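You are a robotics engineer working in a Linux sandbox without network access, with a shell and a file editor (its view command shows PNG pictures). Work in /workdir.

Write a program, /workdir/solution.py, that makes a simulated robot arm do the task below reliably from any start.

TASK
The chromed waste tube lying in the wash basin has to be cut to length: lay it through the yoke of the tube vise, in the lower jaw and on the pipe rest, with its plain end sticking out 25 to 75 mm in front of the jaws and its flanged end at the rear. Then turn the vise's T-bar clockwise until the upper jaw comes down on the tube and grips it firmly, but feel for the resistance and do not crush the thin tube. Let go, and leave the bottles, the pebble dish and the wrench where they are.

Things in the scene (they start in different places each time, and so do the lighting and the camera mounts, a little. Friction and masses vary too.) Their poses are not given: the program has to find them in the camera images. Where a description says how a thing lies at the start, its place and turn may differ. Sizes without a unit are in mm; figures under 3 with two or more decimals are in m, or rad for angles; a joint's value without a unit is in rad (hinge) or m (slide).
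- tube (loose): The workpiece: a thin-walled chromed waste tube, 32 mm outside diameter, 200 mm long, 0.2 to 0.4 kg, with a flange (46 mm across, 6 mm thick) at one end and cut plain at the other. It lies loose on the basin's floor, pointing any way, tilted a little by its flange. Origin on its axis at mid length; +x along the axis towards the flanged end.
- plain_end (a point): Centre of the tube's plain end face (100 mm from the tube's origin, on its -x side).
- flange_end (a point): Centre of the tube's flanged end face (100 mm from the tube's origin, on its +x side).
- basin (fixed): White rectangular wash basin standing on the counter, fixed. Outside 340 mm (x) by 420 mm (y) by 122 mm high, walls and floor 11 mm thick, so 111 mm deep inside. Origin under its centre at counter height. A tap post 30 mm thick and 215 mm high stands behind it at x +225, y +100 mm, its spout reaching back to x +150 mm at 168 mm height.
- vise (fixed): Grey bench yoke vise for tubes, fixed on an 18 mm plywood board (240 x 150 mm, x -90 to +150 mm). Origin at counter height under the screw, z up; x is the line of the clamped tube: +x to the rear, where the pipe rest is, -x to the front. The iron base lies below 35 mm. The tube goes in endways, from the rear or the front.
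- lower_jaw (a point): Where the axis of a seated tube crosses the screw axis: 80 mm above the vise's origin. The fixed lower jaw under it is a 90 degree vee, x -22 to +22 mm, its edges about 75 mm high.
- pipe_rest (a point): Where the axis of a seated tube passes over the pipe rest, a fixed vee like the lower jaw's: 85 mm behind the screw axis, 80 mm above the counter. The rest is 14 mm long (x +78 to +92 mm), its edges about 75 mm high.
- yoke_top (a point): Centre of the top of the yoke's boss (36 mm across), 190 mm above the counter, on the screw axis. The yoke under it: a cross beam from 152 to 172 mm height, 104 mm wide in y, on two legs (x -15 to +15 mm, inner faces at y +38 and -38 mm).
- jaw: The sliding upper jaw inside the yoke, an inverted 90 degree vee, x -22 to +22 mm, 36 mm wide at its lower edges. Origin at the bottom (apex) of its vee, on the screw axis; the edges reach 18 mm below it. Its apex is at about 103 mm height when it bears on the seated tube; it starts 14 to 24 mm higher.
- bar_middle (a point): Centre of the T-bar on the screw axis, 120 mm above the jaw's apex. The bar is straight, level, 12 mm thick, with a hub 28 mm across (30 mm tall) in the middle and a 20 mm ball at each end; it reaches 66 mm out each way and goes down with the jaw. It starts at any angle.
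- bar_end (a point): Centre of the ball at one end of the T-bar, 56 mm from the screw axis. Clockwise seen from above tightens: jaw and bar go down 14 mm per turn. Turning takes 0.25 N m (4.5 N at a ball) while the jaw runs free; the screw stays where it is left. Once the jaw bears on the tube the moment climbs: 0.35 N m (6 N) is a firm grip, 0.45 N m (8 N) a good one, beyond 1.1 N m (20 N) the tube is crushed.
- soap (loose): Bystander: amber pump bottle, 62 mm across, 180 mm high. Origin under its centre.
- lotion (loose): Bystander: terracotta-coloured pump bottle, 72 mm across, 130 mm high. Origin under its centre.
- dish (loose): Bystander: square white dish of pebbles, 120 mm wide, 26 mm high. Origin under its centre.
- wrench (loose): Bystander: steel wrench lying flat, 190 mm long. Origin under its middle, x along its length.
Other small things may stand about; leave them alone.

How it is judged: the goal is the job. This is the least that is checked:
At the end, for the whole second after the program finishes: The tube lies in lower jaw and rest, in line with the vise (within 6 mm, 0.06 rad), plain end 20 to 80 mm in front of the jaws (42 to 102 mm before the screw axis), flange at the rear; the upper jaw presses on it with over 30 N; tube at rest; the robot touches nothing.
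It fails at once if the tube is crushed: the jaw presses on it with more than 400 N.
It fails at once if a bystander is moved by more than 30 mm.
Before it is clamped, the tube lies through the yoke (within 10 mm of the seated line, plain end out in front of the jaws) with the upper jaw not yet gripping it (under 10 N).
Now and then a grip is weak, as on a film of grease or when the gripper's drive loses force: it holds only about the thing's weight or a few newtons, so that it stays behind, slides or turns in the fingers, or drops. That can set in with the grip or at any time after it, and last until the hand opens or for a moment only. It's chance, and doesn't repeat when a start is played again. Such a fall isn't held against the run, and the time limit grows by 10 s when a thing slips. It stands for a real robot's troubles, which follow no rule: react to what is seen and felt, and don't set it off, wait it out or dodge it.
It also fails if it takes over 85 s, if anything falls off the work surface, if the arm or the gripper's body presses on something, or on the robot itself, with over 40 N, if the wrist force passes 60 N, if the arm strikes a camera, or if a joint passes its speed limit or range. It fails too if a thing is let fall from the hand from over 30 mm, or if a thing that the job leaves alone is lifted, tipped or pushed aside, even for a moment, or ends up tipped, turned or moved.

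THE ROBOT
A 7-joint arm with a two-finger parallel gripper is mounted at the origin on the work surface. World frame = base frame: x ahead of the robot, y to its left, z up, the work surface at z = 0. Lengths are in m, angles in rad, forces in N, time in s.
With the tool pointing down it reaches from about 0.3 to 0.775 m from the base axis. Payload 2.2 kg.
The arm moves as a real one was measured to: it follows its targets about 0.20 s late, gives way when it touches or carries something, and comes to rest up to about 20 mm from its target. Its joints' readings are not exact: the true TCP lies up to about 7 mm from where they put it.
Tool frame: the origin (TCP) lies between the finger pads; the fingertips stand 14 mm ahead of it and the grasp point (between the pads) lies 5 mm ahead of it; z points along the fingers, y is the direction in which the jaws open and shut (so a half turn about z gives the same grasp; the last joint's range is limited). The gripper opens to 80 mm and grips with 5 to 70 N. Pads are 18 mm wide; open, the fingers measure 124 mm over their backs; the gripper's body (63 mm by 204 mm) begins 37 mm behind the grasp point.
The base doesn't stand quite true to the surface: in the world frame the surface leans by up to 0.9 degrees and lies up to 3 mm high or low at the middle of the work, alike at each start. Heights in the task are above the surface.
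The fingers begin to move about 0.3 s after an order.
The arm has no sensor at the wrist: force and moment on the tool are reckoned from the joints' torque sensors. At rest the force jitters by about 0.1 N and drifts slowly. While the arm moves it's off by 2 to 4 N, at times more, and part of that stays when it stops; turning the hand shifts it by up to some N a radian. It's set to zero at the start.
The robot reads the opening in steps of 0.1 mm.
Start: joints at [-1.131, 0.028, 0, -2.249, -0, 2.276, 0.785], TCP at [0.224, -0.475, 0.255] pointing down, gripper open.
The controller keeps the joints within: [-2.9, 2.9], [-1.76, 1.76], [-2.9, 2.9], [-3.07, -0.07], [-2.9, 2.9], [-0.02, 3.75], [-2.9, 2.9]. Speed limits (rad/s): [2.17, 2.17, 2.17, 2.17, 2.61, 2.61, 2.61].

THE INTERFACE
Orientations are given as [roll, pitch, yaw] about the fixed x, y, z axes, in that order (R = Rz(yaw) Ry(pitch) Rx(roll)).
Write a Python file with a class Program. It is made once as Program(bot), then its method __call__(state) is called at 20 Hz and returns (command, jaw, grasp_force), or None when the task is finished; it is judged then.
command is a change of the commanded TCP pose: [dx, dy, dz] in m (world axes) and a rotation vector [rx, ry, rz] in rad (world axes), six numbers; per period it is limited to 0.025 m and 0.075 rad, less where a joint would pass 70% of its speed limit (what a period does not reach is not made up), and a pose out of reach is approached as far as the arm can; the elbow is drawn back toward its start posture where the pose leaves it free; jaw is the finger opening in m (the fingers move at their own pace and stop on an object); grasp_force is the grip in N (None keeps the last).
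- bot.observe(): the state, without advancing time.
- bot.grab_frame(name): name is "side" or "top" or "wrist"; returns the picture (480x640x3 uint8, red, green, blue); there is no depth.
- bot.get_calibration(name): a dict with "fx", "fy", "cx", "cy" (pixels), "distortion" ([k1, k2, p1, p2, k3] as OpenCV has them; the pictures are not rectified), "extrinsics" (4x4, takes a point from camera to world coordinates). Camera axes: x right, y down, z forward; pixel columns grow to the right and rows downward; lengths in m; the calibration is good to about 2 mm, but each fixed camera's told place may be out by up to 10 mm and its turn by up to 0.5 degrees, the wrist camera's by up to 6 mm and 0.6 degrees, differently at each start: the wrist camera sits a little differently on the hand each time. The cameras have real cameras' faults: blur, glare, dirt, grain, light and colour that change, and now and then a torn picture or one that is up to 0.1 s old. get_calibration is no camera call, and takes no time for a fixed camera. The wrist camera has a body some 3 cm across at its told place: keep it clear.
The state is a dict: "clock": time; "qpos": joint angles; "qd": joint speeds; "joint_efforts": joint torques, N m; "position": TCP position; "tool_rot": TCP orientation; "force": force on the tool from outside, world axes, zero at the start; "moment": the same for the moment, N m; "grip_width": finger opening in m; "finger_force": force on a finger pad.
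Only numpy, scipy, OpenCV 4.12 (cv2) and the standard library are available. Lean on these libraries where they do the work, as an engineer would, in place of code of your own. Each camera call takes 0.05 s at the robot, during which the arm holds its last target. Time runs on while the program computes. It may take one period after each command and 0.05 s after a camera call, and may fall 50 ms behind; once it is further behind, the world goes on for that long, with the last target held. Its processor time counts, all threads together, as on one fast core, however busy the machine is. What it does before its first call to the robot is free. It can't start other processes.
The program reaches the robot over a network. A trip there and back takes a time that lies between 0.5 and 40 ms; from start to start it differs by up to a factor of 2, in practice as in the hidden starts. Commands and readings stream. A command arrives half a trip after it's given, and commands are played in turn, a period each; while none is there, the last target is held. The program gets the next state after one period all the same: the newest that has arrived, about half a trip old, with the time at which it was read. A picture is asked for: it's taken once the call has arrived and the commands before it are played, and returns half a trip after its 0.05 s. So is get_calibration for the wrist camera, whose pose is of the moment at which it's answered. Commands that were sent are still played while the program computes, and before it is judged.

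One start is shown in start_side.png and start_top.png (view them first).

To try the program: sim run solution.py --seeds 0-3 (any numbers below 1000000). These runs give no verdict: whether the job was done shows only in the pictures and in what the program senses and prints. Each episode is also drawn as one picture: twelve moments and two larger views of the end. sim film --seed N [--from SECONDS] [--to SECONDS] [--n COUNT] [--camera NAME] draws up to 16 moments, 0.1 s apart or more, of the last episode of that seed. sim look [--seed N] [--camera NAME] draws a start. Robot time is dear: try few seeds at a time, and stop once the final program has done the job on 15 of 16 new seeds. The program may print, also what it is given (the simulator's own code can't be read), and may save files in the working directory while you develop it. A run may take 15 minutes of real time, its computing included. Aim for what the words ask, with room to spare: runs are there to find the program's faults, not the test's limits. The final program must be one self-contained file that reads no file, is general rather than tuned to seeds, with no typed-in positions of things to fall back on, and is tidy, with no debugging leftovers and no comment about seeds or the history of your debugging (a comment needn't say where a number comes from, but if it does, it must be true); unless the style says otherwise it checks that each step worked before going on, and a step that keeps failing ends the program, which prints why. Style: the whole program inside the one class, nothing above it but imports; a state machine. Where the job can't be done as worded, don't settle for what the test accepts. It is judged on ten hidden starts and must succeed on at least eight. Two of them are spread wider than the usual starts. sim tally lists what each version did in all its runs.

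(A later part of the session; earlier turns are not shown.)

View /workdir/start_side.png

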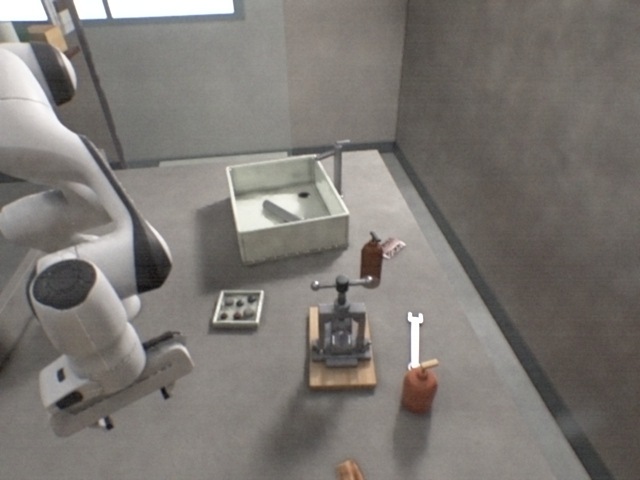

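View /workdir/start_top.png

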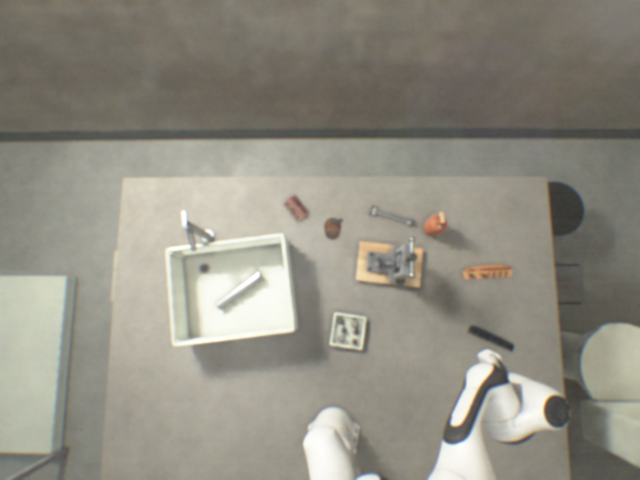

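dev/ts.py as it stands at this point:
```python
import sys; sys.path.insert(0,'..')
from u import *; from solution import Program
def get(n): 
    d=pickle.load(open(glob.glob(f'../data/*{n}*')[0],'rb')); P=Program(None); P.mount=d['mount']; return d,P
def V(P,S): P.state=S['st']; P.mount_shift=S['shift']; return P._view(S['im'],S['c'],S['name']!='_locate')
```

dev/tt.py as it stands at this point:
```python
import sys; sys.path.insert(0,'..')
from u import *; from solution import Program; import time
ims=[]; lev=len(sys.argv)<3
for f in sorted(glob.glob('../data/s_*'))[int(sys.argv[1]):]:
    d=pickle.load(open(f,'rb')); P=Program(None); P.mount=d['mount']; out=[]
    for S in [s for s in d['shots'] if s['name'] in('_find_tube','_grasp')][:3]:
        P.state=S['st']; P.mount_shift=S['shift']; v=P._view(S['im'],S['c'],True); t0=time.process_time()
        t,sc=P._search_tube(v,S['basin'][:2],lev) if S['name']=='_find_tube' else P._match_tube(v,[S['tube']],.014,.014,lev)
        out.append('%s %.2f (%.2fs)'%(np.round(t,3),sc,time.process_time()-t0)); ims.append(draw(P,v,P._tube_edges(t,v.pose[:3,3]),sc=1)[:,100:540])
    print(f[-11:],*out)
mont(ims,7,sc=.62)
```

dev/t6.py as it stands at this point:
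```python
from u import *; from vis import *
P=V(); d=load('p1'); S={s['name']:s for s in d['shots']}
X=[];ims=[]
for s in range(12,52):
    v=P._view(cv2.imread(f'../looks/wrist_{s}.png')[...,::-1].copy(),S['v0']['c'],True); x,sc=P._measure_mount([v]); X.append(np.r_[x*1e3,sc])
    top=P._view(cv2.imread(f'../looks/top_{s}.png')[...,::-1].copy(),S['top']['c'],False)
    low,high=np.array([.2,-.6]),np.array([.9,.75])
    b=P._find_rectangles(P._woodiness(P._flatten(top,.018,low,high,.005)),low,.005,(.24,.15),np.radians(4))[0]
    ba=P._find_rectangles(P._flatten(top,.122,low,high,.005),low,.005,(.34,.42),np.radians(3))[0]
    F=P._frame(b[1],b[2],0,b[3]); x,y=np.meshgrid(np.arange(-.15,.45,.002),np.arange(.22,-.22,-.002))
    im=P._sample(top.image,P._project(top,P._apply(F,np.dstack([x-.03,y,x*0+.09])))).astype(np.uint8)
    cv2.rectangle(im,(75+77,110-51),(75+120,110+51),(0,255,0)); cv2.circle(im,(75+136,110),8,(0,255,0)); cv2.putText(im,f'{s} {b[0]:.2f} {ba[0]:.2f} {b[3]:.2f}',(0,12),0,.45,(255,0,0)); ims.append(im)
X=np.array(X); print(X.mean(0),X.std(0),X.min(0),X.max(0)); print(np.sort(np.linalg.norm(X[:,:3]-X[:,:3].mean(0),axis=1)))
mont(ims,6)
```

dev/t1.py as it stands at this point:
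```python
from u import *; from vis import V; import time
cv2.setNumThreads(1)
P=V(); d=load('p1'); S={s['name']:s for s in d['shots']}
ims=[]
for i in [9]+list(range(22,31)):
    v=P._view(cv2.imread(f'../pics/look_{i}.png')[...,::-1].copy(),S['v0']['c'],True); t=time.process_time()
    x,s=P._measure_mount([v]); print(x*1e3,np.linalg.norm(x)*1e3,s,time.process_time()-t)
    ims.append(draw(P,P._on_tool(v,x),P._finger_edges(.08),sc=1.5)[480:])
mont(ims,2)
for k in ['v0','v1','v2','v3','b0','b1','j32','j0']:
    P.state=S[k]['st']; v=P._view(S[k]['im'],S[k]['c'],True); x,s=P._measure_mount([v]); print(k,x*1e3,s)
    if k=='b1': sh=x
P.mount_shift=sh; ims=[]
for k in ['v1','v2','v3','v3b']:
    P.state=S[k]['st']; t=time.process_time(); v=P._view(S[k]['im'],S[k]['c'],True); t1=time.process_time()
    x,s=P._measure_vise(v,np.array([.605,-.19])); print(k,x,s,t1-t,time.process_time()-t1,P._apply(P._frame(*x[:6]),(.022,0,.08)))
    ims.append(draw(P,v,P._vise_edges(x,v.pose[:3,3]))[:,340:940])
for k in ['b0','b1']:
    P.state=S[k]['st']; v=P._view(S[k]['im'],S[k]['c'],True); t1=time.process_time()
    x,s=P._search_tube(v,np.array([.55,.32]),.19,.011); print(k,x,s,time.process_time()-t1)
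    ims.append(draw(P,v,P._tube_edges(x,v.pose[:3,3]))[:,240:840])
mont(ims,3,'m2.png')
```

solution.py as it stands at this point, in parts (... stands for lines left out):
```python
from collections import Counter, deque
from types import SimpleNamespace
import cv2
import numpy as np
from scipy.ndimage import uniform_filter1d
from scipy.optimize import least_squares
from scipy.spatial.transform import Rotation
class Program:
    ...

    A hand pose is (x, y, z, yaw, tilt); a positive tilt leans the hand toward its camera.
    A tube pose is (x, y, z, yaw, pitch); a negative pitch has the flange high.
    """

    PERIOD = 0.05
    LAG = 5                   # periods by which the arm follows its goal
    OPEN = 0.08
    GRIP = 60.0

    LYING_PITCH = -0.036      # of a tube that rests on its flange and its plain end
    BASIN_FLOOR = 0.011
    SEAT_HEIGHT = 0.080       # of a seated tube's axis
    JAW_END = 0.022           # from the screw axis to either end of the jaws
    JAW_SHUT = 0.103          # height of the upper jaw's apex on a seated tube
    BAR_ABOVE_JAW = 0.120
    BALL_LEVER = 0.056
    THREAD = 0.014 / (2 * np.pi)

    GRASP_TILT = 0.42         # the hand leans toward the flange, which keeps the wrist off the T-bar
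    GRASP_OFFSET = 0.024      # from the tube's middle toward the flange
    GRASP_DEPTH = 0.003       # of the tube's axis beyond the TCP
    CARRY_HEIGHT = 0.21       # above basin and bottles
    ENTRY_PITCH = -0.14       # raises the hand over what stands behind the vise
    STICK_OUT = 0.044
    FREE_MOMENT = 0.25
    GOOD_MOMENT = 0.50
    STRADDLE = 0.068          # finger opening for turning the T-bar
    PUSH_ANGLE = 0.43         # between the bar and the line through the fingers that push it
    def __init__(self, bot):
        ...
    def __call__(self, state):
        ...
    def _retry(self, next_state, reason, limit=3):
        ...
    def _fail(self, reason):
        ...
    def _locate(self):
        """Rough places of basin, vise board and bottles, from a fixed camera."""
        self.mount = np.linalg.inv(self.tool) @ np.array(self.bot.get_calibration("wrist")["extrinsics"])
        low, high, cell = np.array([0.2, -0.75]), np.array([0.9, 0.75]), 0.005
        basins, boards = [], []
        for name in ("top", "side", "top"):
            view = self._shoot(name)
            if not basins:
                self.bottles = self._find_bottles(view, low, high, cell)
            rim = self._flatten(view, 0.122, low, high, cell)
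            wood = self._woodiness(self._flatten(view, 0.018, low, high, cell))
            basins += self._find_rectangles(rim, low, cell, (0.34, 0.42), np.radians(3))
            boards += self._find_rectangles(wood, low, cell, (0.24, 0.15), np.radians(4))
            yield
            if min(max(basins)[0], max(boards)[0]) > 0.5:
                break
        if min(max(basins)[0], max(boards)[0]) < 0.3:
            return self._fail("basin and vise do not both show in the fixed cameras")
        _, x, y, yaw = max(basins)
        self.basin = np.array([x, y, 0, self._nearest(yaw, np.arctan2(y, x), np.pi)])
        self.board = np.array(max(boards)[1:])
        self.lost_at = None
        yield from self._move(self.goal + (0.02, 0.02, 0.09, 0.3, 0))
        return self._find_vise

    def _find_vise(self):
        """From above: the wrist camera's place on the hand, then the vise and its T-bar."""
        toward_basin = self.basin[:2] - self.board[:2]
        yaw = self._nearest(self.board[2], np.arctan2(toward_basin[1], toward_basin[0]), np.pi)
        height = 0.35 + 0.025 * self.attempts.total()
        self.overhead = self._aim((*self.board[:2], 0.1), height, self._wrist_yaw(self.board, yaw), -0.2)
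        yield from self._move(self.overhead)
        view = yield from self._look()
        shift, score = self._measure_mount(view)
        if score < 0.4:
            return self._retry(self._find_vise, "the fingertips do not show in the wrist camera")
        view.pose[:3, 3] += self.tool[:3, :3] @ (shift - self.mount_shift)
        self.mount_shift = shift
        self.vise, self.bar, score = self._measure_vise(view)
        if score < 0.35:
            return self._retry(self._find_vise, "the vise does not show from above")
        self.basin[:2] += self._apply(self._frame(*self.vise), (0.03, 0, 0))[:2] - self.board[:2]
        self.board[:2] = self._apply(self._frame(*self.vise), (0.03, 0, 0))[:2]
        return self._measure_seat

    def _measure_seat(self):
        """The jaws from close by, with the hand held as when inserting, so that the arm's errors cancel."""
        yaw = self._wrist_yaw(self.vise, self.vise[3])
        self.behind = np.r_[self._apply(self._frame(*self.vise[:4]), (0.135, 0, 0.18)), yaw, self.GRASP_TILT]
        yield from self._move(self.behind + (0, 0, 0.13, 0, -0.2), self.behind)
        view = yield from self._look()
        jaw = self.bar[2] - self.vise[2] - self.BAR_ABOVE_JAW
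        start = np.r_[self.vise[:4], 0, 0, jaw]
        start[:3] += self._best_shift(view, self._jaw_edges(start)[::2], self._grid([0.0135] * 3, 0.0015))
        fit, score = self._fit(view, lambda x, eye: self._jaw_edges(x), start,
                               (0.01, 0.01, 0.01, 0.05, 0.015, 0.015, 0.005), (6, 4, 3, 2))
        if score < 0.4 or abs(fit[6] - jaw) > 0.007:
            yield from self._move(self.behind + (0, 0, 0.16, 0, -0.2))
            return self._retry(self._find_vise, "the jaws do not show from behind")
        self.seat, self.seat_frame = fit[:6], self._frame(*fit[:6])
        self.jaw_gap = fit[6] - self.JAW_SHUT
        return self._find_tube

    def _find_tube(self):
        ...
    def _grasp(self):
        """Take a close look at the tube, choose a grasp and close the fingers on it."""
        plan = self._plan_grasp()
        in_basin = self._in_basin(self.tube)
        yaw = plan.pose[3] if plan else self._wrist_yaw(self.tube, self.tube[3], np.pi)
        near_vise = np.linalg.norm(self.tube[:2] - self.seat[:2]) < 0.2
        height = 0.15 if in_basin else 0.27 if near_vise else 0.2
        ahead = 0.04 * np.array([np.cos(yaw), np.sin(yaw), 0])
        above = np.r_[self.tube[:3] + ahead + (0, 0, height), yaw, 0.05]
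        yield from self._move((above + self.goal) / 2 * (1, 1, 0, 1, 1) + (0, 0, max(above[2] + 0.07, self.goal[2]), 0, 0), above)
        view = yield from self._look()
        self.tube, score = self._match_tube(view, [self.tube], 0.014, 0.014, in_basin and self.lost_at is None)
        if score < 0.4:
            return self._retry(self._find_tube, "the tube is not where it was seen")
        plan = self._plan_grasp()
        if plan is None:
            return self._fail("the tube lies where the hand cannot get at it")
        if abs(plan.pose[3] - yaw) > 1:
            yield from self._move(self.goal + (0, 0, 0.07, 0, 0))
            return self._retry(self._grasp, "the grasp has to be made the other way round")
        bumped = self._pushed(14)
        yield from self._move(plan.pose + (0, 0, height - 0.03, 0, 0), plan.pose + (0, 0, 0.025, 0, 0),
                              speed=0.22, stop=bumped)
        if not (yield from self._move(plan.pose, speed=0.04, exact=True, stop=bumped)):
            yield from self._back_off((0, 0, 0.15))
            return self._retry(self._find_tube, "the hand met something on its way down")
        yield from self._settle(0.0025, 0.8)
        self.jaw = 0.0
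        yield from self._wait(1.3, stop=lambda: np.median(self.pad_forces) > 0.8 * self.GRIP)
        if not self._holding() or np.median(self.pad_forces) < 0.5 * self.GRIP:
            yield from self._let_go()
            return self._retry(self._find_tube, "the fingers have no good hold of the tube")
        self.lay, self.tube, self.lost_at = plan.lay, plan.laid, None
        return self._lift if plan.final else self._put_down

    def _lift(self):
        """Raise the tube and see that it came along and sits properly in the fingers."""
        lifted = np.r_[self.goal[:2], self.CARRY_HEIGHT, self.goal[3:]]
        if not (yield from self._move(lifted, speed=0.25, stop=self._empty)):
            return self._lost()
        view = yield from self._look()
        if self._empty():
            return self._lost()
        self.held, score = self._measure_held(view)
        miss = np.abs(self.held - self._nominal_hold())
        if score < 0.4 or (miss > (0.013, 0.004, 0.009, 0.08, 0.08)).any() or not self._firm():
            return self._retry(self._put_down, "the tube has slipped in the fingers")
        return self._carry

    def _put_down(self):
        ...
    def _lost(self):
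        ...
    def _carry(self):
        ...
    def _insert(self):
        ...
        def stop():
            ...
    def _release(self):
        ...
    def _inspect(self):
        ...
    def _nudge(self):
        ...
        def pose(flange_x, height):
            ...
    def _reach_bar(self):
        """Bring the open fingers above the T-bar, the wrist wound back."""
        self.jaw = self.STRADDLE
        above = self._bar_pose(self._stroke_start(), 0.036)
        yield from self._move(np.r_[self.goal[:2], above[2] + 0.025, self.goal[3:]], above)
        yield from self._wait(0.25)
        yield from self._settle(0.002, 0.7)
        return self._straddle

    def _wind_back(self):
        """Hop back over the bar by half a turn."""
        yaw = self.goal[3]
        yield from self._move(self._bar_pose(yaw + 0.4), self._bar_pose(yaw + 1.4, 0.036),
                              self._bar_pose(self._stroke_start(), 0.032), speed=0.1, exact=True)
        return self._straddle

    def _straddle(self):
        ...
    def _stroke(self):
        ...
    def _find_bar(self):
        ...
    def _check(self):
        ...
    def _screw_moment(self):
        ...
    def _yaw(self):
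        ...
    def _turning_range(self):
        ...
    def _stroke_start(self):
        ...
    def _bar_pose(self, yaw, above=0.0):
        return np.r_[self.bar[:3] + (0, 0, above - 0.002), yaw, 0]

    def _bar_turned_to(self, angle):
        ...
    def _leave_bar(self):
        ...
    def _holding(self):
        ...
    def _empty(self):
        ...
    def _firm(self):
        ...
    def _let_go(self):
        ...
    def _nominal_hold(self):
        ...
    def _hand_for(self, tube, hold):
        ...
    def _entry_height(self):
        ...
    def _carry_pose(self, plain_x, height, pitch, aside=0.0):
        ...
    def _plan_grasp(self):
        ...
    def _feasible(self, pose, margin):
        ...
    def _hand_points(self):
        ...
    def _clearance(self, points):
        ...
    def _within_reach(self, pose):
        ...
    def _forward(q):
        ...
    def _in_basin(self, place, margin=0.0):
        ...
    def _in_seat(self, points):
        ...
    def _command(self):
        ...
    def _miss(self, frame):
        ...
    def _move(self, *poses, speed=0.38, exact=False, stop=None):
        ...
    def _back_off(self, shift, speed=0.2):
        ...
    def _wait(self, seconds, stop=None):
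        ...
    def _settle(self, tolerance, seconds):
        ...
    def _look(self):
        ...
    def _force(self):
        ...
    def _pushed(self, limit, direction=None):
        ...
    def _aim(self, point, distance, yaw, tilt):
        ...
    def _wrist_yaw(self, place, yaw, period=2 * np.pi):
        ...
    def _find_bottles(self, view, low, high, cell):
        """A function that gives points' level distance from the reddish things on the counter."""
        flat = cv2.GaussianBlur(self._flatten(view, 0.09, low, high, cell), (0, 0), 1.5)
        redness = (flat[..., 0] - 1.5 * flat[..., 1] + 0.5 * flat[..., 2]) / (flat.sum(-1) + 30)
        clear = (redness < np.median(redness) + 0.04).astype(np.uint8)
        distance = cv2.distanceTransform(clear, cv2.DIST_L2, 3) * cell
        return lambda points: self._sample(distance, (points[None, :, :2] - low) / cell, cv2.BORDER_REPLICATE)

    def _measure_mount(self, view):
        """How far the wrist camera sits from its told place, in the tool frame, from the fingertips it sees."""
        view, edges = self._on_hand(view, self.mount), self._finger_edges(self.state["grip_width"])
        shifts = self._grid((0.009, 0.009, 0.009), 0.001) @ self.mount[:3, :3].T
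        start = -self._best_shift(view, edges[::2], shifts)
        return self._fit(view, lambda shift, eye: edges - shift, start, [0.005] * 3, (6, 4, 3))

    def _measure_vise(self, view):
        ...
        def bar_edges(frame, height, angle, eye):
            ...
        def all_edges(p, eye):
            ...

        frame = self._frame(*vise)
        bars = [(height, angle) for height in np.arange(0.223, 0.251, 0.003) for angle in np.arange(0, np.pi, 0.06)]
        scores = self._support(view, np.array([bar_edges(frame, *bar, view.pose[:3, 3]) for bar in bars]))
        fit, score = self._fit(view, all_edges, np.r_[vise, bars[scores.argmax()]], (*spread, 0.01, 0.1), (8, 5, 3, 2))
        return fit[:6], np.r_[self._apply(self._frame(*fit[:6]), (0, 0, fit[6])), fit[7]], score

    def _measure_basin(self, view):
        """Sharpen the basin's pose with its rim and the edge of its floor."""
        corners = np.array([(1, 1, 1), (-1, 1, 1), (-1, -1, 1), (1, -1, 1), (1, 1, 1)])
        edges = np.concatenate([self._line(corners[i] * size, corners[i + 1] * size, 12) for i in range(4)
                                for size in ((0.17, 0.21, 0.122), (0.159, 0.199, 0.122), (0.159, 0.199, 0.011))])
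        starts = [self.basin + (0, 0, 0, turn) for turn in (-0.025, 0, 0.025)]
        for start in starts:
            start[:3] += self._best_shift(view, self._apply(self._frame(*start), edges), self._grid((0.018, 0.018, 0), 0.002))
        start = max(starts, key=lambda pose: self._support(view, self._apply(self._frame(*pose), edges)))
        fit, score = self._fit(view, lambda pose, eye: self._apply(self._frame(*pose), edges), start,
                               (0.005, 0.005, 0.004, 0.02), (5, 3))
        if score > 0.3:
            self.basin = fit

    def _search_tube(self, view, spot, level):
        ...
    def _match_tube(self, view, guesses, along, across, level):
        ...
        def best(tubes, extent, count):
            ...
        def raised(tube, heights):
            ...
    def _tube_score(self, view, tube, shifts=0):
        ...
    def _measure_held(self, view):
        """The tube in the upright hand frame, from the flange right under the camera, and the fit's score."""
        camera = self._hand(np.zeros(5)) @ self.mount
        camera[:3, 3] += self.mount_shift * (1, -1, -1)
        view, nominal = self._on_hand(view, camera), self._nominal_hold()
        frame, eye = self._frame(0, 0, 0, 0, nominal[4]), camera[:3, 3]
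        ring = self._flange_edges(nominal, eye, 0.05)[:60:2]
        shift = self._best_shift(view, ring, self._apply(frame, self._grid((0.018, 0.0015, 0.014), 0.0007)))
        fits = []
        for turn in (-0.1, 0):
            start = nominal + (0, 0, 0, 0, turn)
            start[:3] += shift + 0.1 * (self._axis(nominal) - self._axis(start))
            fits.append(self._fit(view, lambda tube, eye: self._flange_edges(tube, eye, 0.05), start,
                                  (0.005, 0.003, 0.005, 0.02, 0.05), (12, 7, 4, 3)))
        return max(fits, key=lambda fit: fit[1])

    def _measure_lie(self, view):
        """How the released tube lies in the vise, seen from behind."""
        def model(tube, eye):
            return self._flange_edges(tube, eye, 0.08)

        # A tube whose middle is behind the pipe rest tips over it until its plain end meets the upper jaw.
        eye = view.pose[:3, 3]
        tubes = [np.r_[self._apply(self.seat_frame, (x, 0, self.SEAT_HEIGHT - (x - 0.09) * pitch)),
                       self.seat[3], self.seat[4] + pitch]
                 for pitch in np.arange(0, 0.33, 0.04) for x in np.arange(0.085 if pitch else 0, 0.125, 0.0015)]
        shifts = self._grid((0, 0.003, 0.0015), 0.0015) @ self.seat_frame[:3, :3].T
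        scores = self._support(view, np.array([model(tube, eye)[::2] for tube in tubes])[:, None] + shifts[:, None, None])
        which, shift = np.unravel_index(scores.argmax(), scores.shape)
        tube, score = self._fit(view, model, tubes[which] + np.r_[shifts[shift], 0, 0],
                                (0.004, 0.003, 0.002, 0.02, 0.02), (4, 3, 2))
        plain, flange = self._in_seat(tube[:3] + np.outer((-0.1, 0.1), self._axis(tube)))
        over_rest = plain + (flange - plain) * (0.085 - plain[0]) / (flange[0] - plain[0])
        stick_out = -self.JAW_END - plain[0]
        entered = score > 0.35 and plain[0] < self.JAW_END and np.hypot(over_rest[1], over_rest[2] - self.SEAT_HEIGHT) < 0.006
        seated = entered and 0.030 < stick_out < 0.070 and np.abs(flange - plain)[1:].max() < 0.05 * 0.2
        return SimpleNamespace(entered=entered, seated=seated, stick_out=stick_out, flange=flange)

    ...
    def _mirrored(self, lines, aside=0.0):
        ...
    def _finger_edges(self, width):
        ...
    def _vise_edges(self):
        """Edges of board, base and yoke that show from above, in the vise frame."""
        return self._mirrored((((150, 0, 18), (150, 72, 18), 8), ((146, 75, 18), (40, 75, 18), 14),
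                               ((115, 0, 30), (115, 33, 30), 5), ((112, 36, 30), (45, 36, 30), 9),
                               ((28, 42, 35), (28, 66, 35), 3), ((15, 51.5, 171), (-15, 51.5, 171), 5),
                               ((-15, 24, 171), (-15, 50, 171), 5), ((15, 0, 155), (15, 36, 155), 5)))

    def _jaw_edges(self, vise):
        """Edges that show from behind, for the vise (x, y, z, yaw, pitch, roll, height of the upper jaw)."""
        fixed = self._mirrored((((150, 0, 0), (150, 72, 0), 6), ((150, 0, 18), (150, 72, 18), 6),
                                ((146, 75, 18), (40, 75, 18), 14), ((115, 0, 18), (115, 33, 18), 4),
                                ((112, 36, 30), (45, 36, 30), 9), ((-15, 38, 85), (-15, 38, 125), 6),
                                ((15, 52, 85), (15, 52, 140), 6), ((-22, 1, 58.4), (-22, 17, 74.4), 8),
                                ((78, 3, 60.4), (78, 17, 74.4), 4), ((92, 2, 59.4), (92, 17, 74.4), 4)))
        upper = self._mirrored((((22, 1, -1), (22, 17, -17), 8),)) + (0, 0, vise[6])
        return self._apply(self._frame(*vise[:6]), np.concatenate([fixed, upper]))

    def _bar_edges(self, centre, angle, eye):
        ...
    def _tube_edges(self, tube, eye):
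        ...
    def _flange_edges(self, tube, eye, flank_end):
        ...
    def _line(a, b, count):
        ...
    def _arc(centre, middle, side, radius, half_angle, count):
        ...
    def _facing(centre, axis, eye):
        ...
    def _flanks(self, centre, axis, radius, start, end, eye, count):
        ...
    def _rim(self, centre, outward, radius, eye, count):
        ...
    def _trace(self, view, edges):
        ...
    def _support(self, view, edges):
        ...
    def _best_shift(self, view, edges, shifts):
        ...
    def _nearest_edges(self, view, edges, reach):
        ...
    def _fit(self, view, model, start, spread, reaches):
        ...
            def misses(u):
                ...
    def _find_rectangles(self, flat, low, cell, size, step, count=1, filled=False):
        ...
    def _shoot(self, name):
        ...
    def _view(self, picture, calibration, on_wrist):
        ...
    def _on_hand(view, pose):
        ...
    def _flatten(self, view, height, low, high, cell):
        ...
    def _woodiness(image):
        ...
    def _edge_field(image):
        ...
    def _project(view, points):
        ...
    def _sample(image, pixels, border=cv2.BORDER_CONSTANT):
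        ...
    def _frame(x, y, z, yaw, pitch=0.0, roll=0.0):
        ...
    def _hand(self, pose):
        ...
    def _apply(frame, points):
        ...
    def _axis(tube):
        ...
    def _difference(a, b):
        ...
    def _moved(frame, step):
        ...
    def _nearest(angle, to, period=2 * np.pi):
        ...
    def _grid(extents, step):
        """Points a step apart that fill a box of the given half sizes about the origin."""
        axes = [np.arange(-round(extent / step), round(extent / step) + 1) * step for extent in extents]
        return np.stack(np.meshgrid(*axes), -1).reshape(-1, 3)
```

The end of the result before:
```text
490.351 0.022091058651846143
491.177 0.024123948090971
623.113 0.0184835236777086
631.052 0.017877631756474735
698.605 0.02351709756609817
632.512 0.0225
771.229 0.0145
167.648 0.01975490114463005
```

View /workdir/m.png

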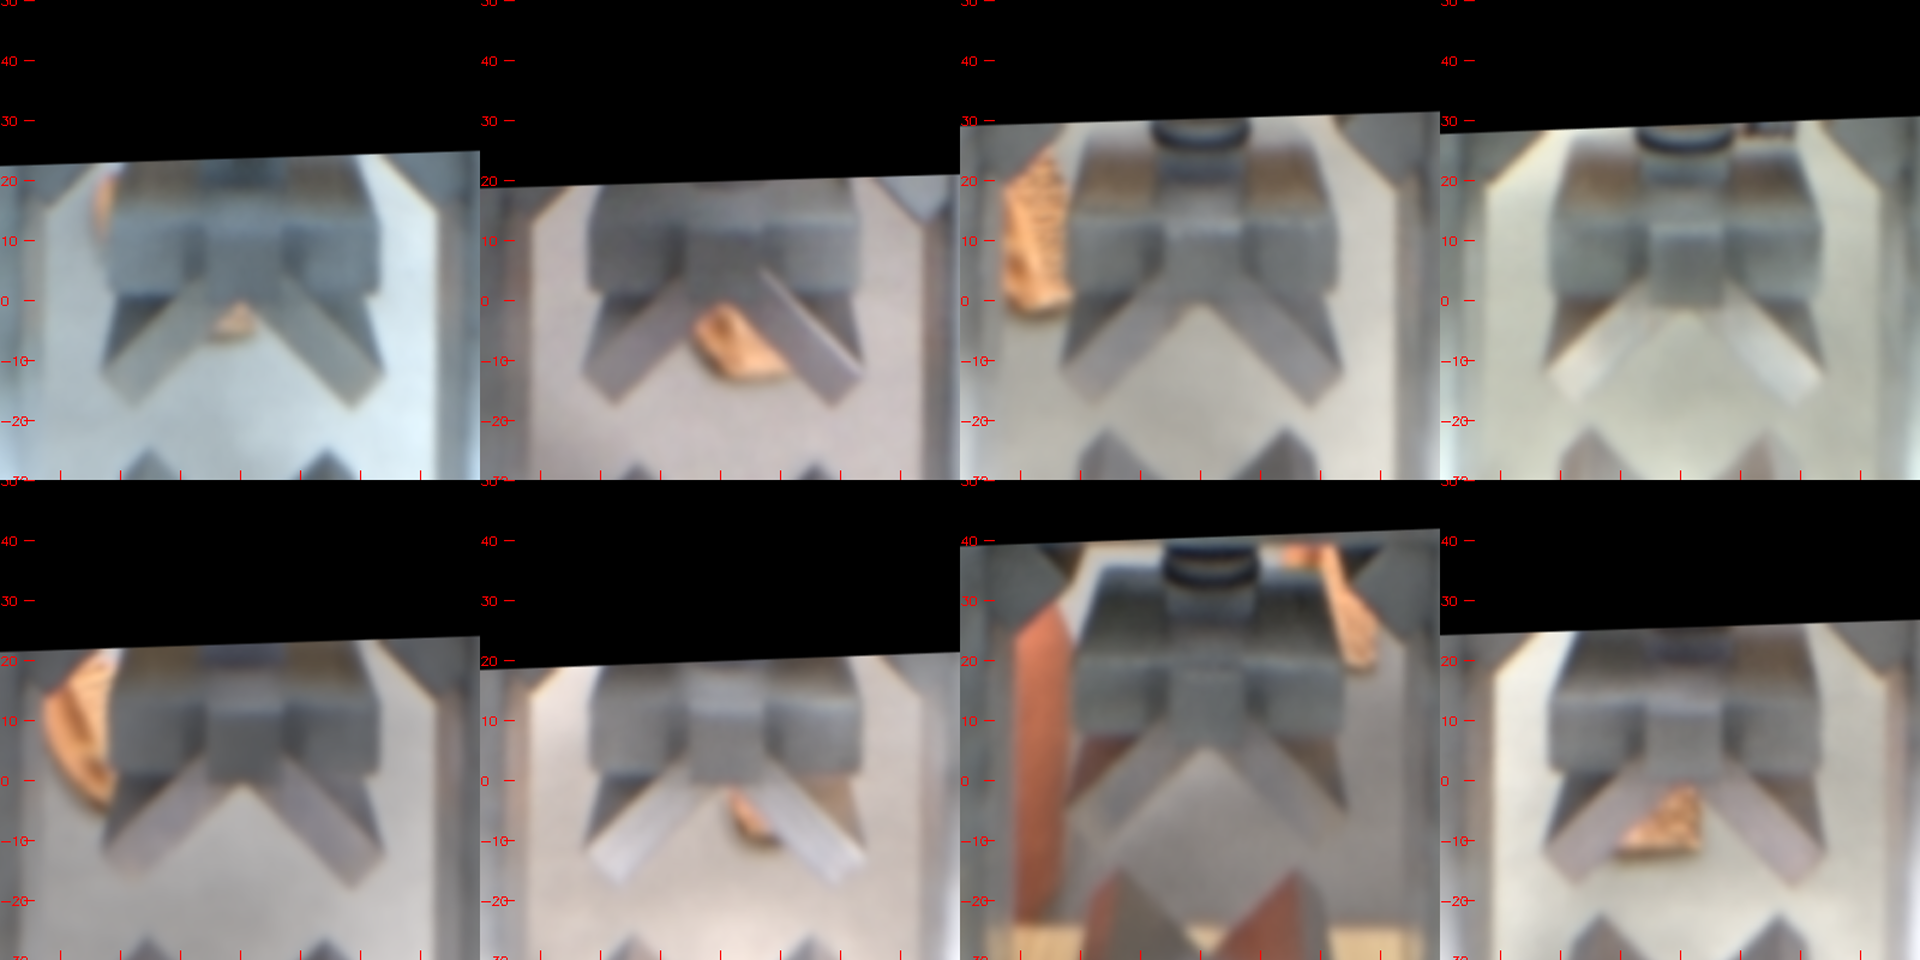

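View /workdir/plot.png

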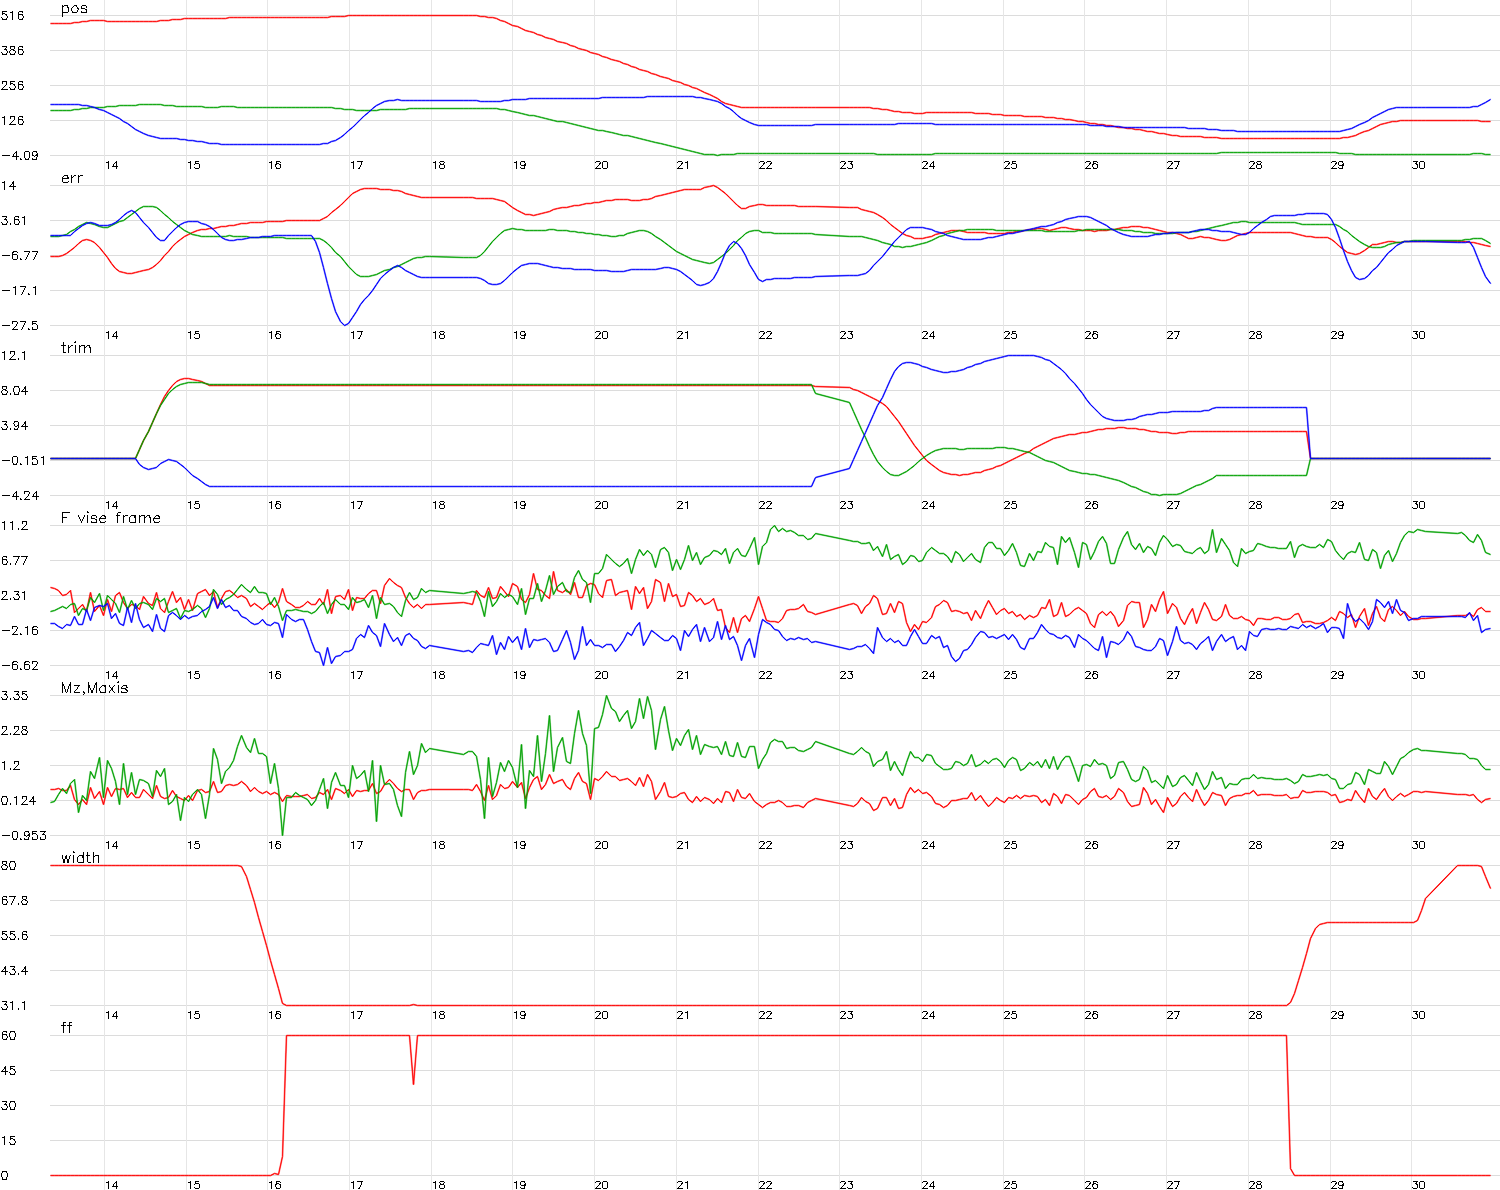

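```bash
cd /workdir; python3 - <<'E'
s=open('solution.py').read()
def rep(a,b):
    global s
    assert s.count(a)==1,(s.count(a),a); s=s.replace(a,b)
a=s.index("        jaw = self.bar[2] - self.vise[2]"); b=s.index("        return self._find_tube\n\n    def _find_tube")
s=s[:a]+'''        seat, gap, score = self._measure_jaws(view)
        if score < 0.4:
            yield from self._move(self.behind + (0, 0, 0.16, 0, -0.2))
            return self._retry(self._find_vise, "the jaws do not show from behind")
        self.seat, self.seat_frame, self.jaw_gap = seat, self._frame(*seat), gap
'''+s[b:]
rep('''    def _measure_basin(self, view):''','''    def _measure_jaws(self, view):
        """From behind: the vise's pose, how far the upper jaw has to come down, and the fit's score."""
        fixed, upper = self._jaw_edges()
        spread = 0.01, 0.01, 0.01, 0.05, 0.015, 0.015
        start = np.r_[self.vise[:4], 0, 0]
        shifts = self._grid((0.02, 0.02, 0.015), (0.0012, 0.0012, 0.005)) @ view.pose[:3, :3].T
        start[:3] += self._best_shift(view, self._apply(self._frame(*start), fixed[::2]), shifts)
        seat, _ = self._fit(view, lambda pose, eye: self._apply(self._frame(*pose), fixed), start, spread, (6, 4, 3))

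        def all_edges(p, eye):
            return self._apply(self._frame(*p[:6]), np.concatenate([fixed, upper + (0, 0, self.JAW_SHUT + p[6])]))

        gap = max(np.arange(0.010, 0.028, 0.0005), key=lambda gap: self._support(view, all_edges(np.r_[seat, gap], None)))
        fit, score = self._fit(view, all_edges, np.r_[seat, gap], (*spread, 0.003), (3, 2))
        return fit[:6], fit[6], score

    def _measure_basin(self, view):''')
rep('''    def _jaw_edges(self, vise):
        """Edges that show from behind, for the vise (x, y, z, yaw, pitch, roll, height of the upper jaw)."""''','''    def _jaw_edges(self):
        """Edges that show from behind: the fixed ones in the vise frame, the upper jaw's about its apex."""''')
rep('''        upper = self._mirrored((((22, 1, -1), (22, 17, -17), 8),)) + (0, 0, vise[6])
        return self._apply(self._frame(*vise[:6]), np.concatenate([fixed, upper]))''','''        upper = self._mirrored((((22, 1, -1), (22, 17, -17), 8), ((22, 11.5, -0.2), (22, 22, -10.7), 6),
                                ((22, 19, -17), (22, 22.5, -13.5), 2), ((22, 12, 1.2), (22, 20, 1.2), 4)))
        return fixed, upper''')
rep('''        axes = [np.arange(-round(extent / step), round(extent / step) + 1) * step for extent in extents]
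        return np.stack(np.meshgrid(*axes), -1).reshape(-1, 3)''','''        axes = [np.arange(-count, count + 1) for count in np.round(np.divide(extents, step))]
        return np.stack(np.meshgrid(*axes), -1).reshape(-1, 3) * step''')
rep("    BAR_ABOVE_JAW = 0.120\n","")
rep("above - 0.002), yaw, 0]","above + 0.002), yaw, 0]")
rep("self._bar_pose(self._stroke_start(), 0.036)","self._bar_pose(self._stroke_start(), 0.034)")
rep("yaw + 1.4, 0.036","yaw + 1.4, 0.034")
a=s.index("        fits = []\n        for turn in (-0.1, 0):"); b=s.index("    def _measure_lie")
s=s[:a]+'''        flange, nudges, starts = nominal[:3] + shift + 0.1 * self._axis(nominal), self._grid((0.002, 0.0005, 0.002), 0.0005), []
        for turn in np.arange(-0.18, 0.07, 0.03):
            start = nominal + (0, 0, 0, 0, turn)
            start[:3] = flange - 0.1 * self._axis(start)
            start[:3] += self._best_shift(view, model(start, eye), nudges)
            starts.append(start)
        starts.sort(key=lambda start: -self._support(view, model(start, eye)))
        fits = [self._fit(view, model, start, (0.005, 0.003, 0.005, 0.02, 0.05), (10, 6, 3)) for start in starts[:3]]
        return max(fits, key=lambda fit: fit[1])

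'''+s[b:]
rep("        camera = self._hand(np.zeros(5)) @ self.mount\n","        def model(tube, eye):\n            return self._flange_edges(tube, eye, 0.05)\n\n        camera = self._hand(np.zeros(5)) @ self.mount\n")
rep("""        ring = self._flange_edges(nominal, eye, 0.05)[:60:2]
        shift = self._best_shift(view, ring, self._apply(frame, self._grid((0.018, 0.0015, 0.014), 0.0007)))""","""        shifts = self._apply(frame, self._grid((0.018, 0.0015, 0.014), 0.0007))
        shift = self._best_shift(view, model(nominal, eye)[:60:2], shifts)""")
rep("(0.013, 0.004, 0.009, 0.08, 0.08)","(0.013, 0.004, 0.009, 0.08, 0.11)")
rep("        lifted = np.r_[self.goal[:2], self.CARRY_HEIGHT, self.goal[3:]]\n        if not (yield from self._move(lifted, speed=0.25, stop=self._empty)):\n            return self._lost()\n",
"        lifted = np.r_[self.goal[:2], self.CARRY_HEIGHT, self.goal[3:]]\n        if not (yield from self._move(lifted, speed=0.25, stop=self._empty)):\n            return self._lost()\n        self.trim[:] = 0, 0, self.SAG, 0, 0, 0\n")
rep("    OPEN = 0.08\n","    SAG = 0.007               # of the arm under the tube's weight\n    OPEN = 0.08\n")
# board candidates
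rep("""            wood = self._woodiness(self._flatten(view, 0.018, low, high, cell))
            basins +=""","""            basins +=""")
rep("            boards += self._find_rectangles(wood, low, cell, (0.24, 0.15), np.radians(4))\n","            boards += self._find_boards(view, low, high, cell)\n")
rep("        self.board = np.array(max(boards)[1:])\n","        self.boards = [np.array(board[1:]) for board in sorted(boards, reverse=True) if board[0] > 0.25]\n")
rep("        toward_basin = self.basin[:2] - self.board[:2]\n","        self.board = self.boards[0]\n        toward_basin = self.basin[:2] - self.board[:2]\n")
rep("""        if score < 0.35:
            return self._retry(self._find_vise, "the vise does not show from above")""","""        if score < 0.4:
            self.boards.append(self.boards.pop(0))
            return self._retry(self._find_vise, "the vise does not show from above")""")
rep('''    def _measure_mount(self, view):''','''    def _find_boards(self, view, low, high, cell):
        """Candidates (score, x, y, yaw) for the vise's board: a wood-coloured rectangle that is grey in the middle."""
        wood = cv2.GaussianBlur(self._woodiness(self._flatten(view, 0.018, low, high, cell)), (0, 0), 0.8)
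        counter, boards = np.median(wood), []
        for score, x, y, yaw in self._find_rectangles(wood, low, cell, (0.24, 0.15), np.radians(4), count=3):
            points = self._apply(self._frame(x, y, 0, yaw), self._grid((0.11, 0.065, 0), 0.01))
            values = self._sample(wood, (points[None, :, :2] - low) / cell)[0] - counter
            grey, wooden = np.median(values[np.hypot(points[:, 0] - x, points[:, 1] - y) < 0.04]), np.percentile(values, 80)
            if wooden > 0 and grey < 0.5 * wooden:
                boards.append((score, x, y, yaw))
        return boards

    def _measure_mount(self, view):''')
rep("        basins, boards = [], []\n","        basins, boards = [], [(0.0,)]\n")
open('solution.py','w').write(s)
E
cd dev; cat > ta.py <<'E'
from ts import *; import time
for f in sorted(glob.glob('../data/s_*')):
    d,P=get(f[-11:]); o=f[-11:-4]
    low,high=np.array([.2,-.75]),np.array([.9,.75])
    for S in d['shots']:
        t=time.process_time()
        if S['name']=='_locate': o+=' '+str([np.round(b,2).tolist() for b in P._find_boards(V(P,S),low,high,.005)[:2]])
        if S['name']=='_find_vise' and 'board' in S: P.board=S['board']; vv=S
        if S['name']=='_measure_seat':
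            vv['shift']=S['shift']; P.vise=P._measure_vise(V(P,vv))[0]; t=time.process_time(); se,g,sc=P._measure_jaws(V(P,S)); o+=' | gap %.1f sc %.2f d %s %.2fs'%(g*1e3,sc,np.round((se-d['vise'])*1e3,1) if d['vise'] is not None else '',time.process_time()-t)
        if S['name'] in('_lift','_insert'):
            h,sc=P._measure_held(V(P,S)); o+=' | %.0f %.2f'%((h[4]+.42)*1e3,sc)
    print(o)
S=load('p1')['shots'][0]; r=[]
for f in [f'../looks/top_{s}.png' for s in range(12,52)]+[f'../pics/look_{i}.png' for i in range(10,22)]:
    b=P._find_boards(P._view(cv2.imread(f)[...,::-1].copy(),S['c'],False),low,high,.005); r.append([round(float(x[0]),2) for x in b[:2]]+[round(b[0][1],2)])
print(np.array([x[0] for x in r]),np.array([x[1] if len(x)>2 else 0 for x in r]),np.array([x[-1] for x in r]))
E
python3 ta.py
```

```text
167.648 [[0.67, 0.52, -0.29, 1.61], [0.46, 0.46, 0.17, 0.0]] | gap 20.0 sc 0.66 d [ 0.3 -0.1  0.1  2.8  2.5 -4. ] 0.41s | -34 0.84 | -29 0.76
168.009 [[0.73, 0.55, -0.26, 1.33]] | gap 19.7 sc 0.69 d [ 0.3 -0.5 -0.1  1.1  5.5 -4.5] 0.27s | -31 0.83 | -33 0.78
168.307 [[0.62, 0.58, -0.26, 1.47]] | gap 24.4 sc 0.68 d [ 0.1 -0.1  0.1  1.4  2.1 -2.2] 0.29s | -32 0.79 | -28 0.62
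180.417 [[0.73, 0.54, -0.24, 1.4], [0.46, 0.38, -0.24, 1.47]] | gap 19.9 sc 0.64 d [ 0.3 -0.1  0.2  3.3  3.3 -4.1] 0.29s | -36 0.68 | -35 0.70
345.676 [[0.62, 0.58, -0.26, 1.47]] | gap 24.3 sc 0.68 d [ 0.2 -0.2  0.1  2.   4.9 -2.9] 0.28s | -2 0.29 | 8 0.30 | -53 0.30 | 30 0.34
367.589 [[0.71, 0.58, -0.24, 1.47]] | gap 21.8 sc 0.71 d [ 0.4 -0.4  0.2  4.   4.9 -5.1] 0.38s | -29 0.78 | -27 0.78
490.351 [[0.71, 0.58, -0.24, 1.47]] | gap 21.9 sc 0.70 d [ 0.5 -0.1  0.4  4.8  4.3 -5.7] 0.26s | -28 0.78 | -29 0.78
491.177 [[0.62, 0.58, -0.26, 1.47]] | gap 24.4 sc 0.70 d [ 0.2 -0.1  0.1  1.8  2.4 -2.9] 0.35s | -32 0.84 | -33 0.71
579.396 [[0.41, 0.62, -0.28, 1.75]] [[0.48, 0.6, -0.28, 1.82], [0.36, 0.63, -0.3, 1.47]]
623.113 [[0.7, 0.56, -0.22, 1.4]] | gap 18.8 sc 0.70 d [ 0.4  0.4  0.5  3.3  7.1 -3.3] 0.27s | -39 0.79 | -43 0.79
631.052 [[0.31, 0.46, -0.18, 1.33], [0.26, 0.6, -0.55, 1.68]] [[0.54, 0.48, -0.19, 1.33], [0.47, 0.45, -0.64, 1.54]] | gap 17.8 sc 0.63 d [ 0.5 -0.2 -0.1  5.4  0.5 -8.6] 0.37s | -29 0.88 | -29 0.86
632.512 [[0.65, 0.54, -0.26, 1.68], [0.46, 0.38, -0.26, 1.75]] | gap 22.6 sc 0.69 d [ 0.6 -0.   0.1  5.1  3.  -8.5] 0.25s | -29 0.77 | -28 0.80
698.605 [[0.68, 0.58, -0.23, 1.33], [0.4, 0.46, 0.5, 3.07]] | gap 23.5 sc 0.69 d [ 0.5 -0.4  0.3  5.2  5.7 -5.6] 0.26s | -94 0.75 | -97 0.81
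771.229 [[0.73, 0.54, -0.17, 1.75]] | gap 21.1 sc 0.68 d [  0.6  -0.1   0.3   6.4   7.1 -11.3] 0.34s | -25 0.79 | -23 0.73 | -22 0.71
[0.71 0.61 0.67 0.7  0.64 0.72 0.55 0.79 0.72 0.71 0.66 0.73 0.79 0.64 0.79 0.71 0.67 0.68 0.69 0.63 0.73 0.7  0.73 0.67 0.7  0.58 0.75 0.63 0.74 0.71 0.74 0.65 0.69
 0.69 0.7  0.68 0.67 0.77 0.63 0.71 0.61 0.74 0.67 0.65 0.75 0.74 0.66 0.72 0.7  0.38 0.73 0.59] [0.   0.   0.   0.36 0.   0.   0.   0.52 0.   0.   0.4  0.   0.   0.   0.   0.51 0.   0.   0.   0.   0.   0.   0.43 0.   0.   0.49 0.   0.   0.38 0.   0.   0.48 0.52
 0.43 0.   0.   0.56 0.   0.   0.47 0.48 0.   0.   0.49 0.   0.46 0.   0.   0.45 0.   0.   0.26] [0.5  0.6  0.54 0.51 0.58 0.58 0.51 0.57 0.5  0.5  0.55 0.6  0.48 0.55 0.5  0.52 0.61 0.5  0.56 0.58 0.57 0.59 0.45 0.51 0.56 0.57 0.58 0.54 0.53 0.56 0.52 0.52 0.5
 0.54 0.55 0.58 0.54 0.55 0.57 0.54 0.6  0.53 0.46 0.54 0.55 0.55 0.58 0.58 0.54 0.62 0.58 0.48]
```

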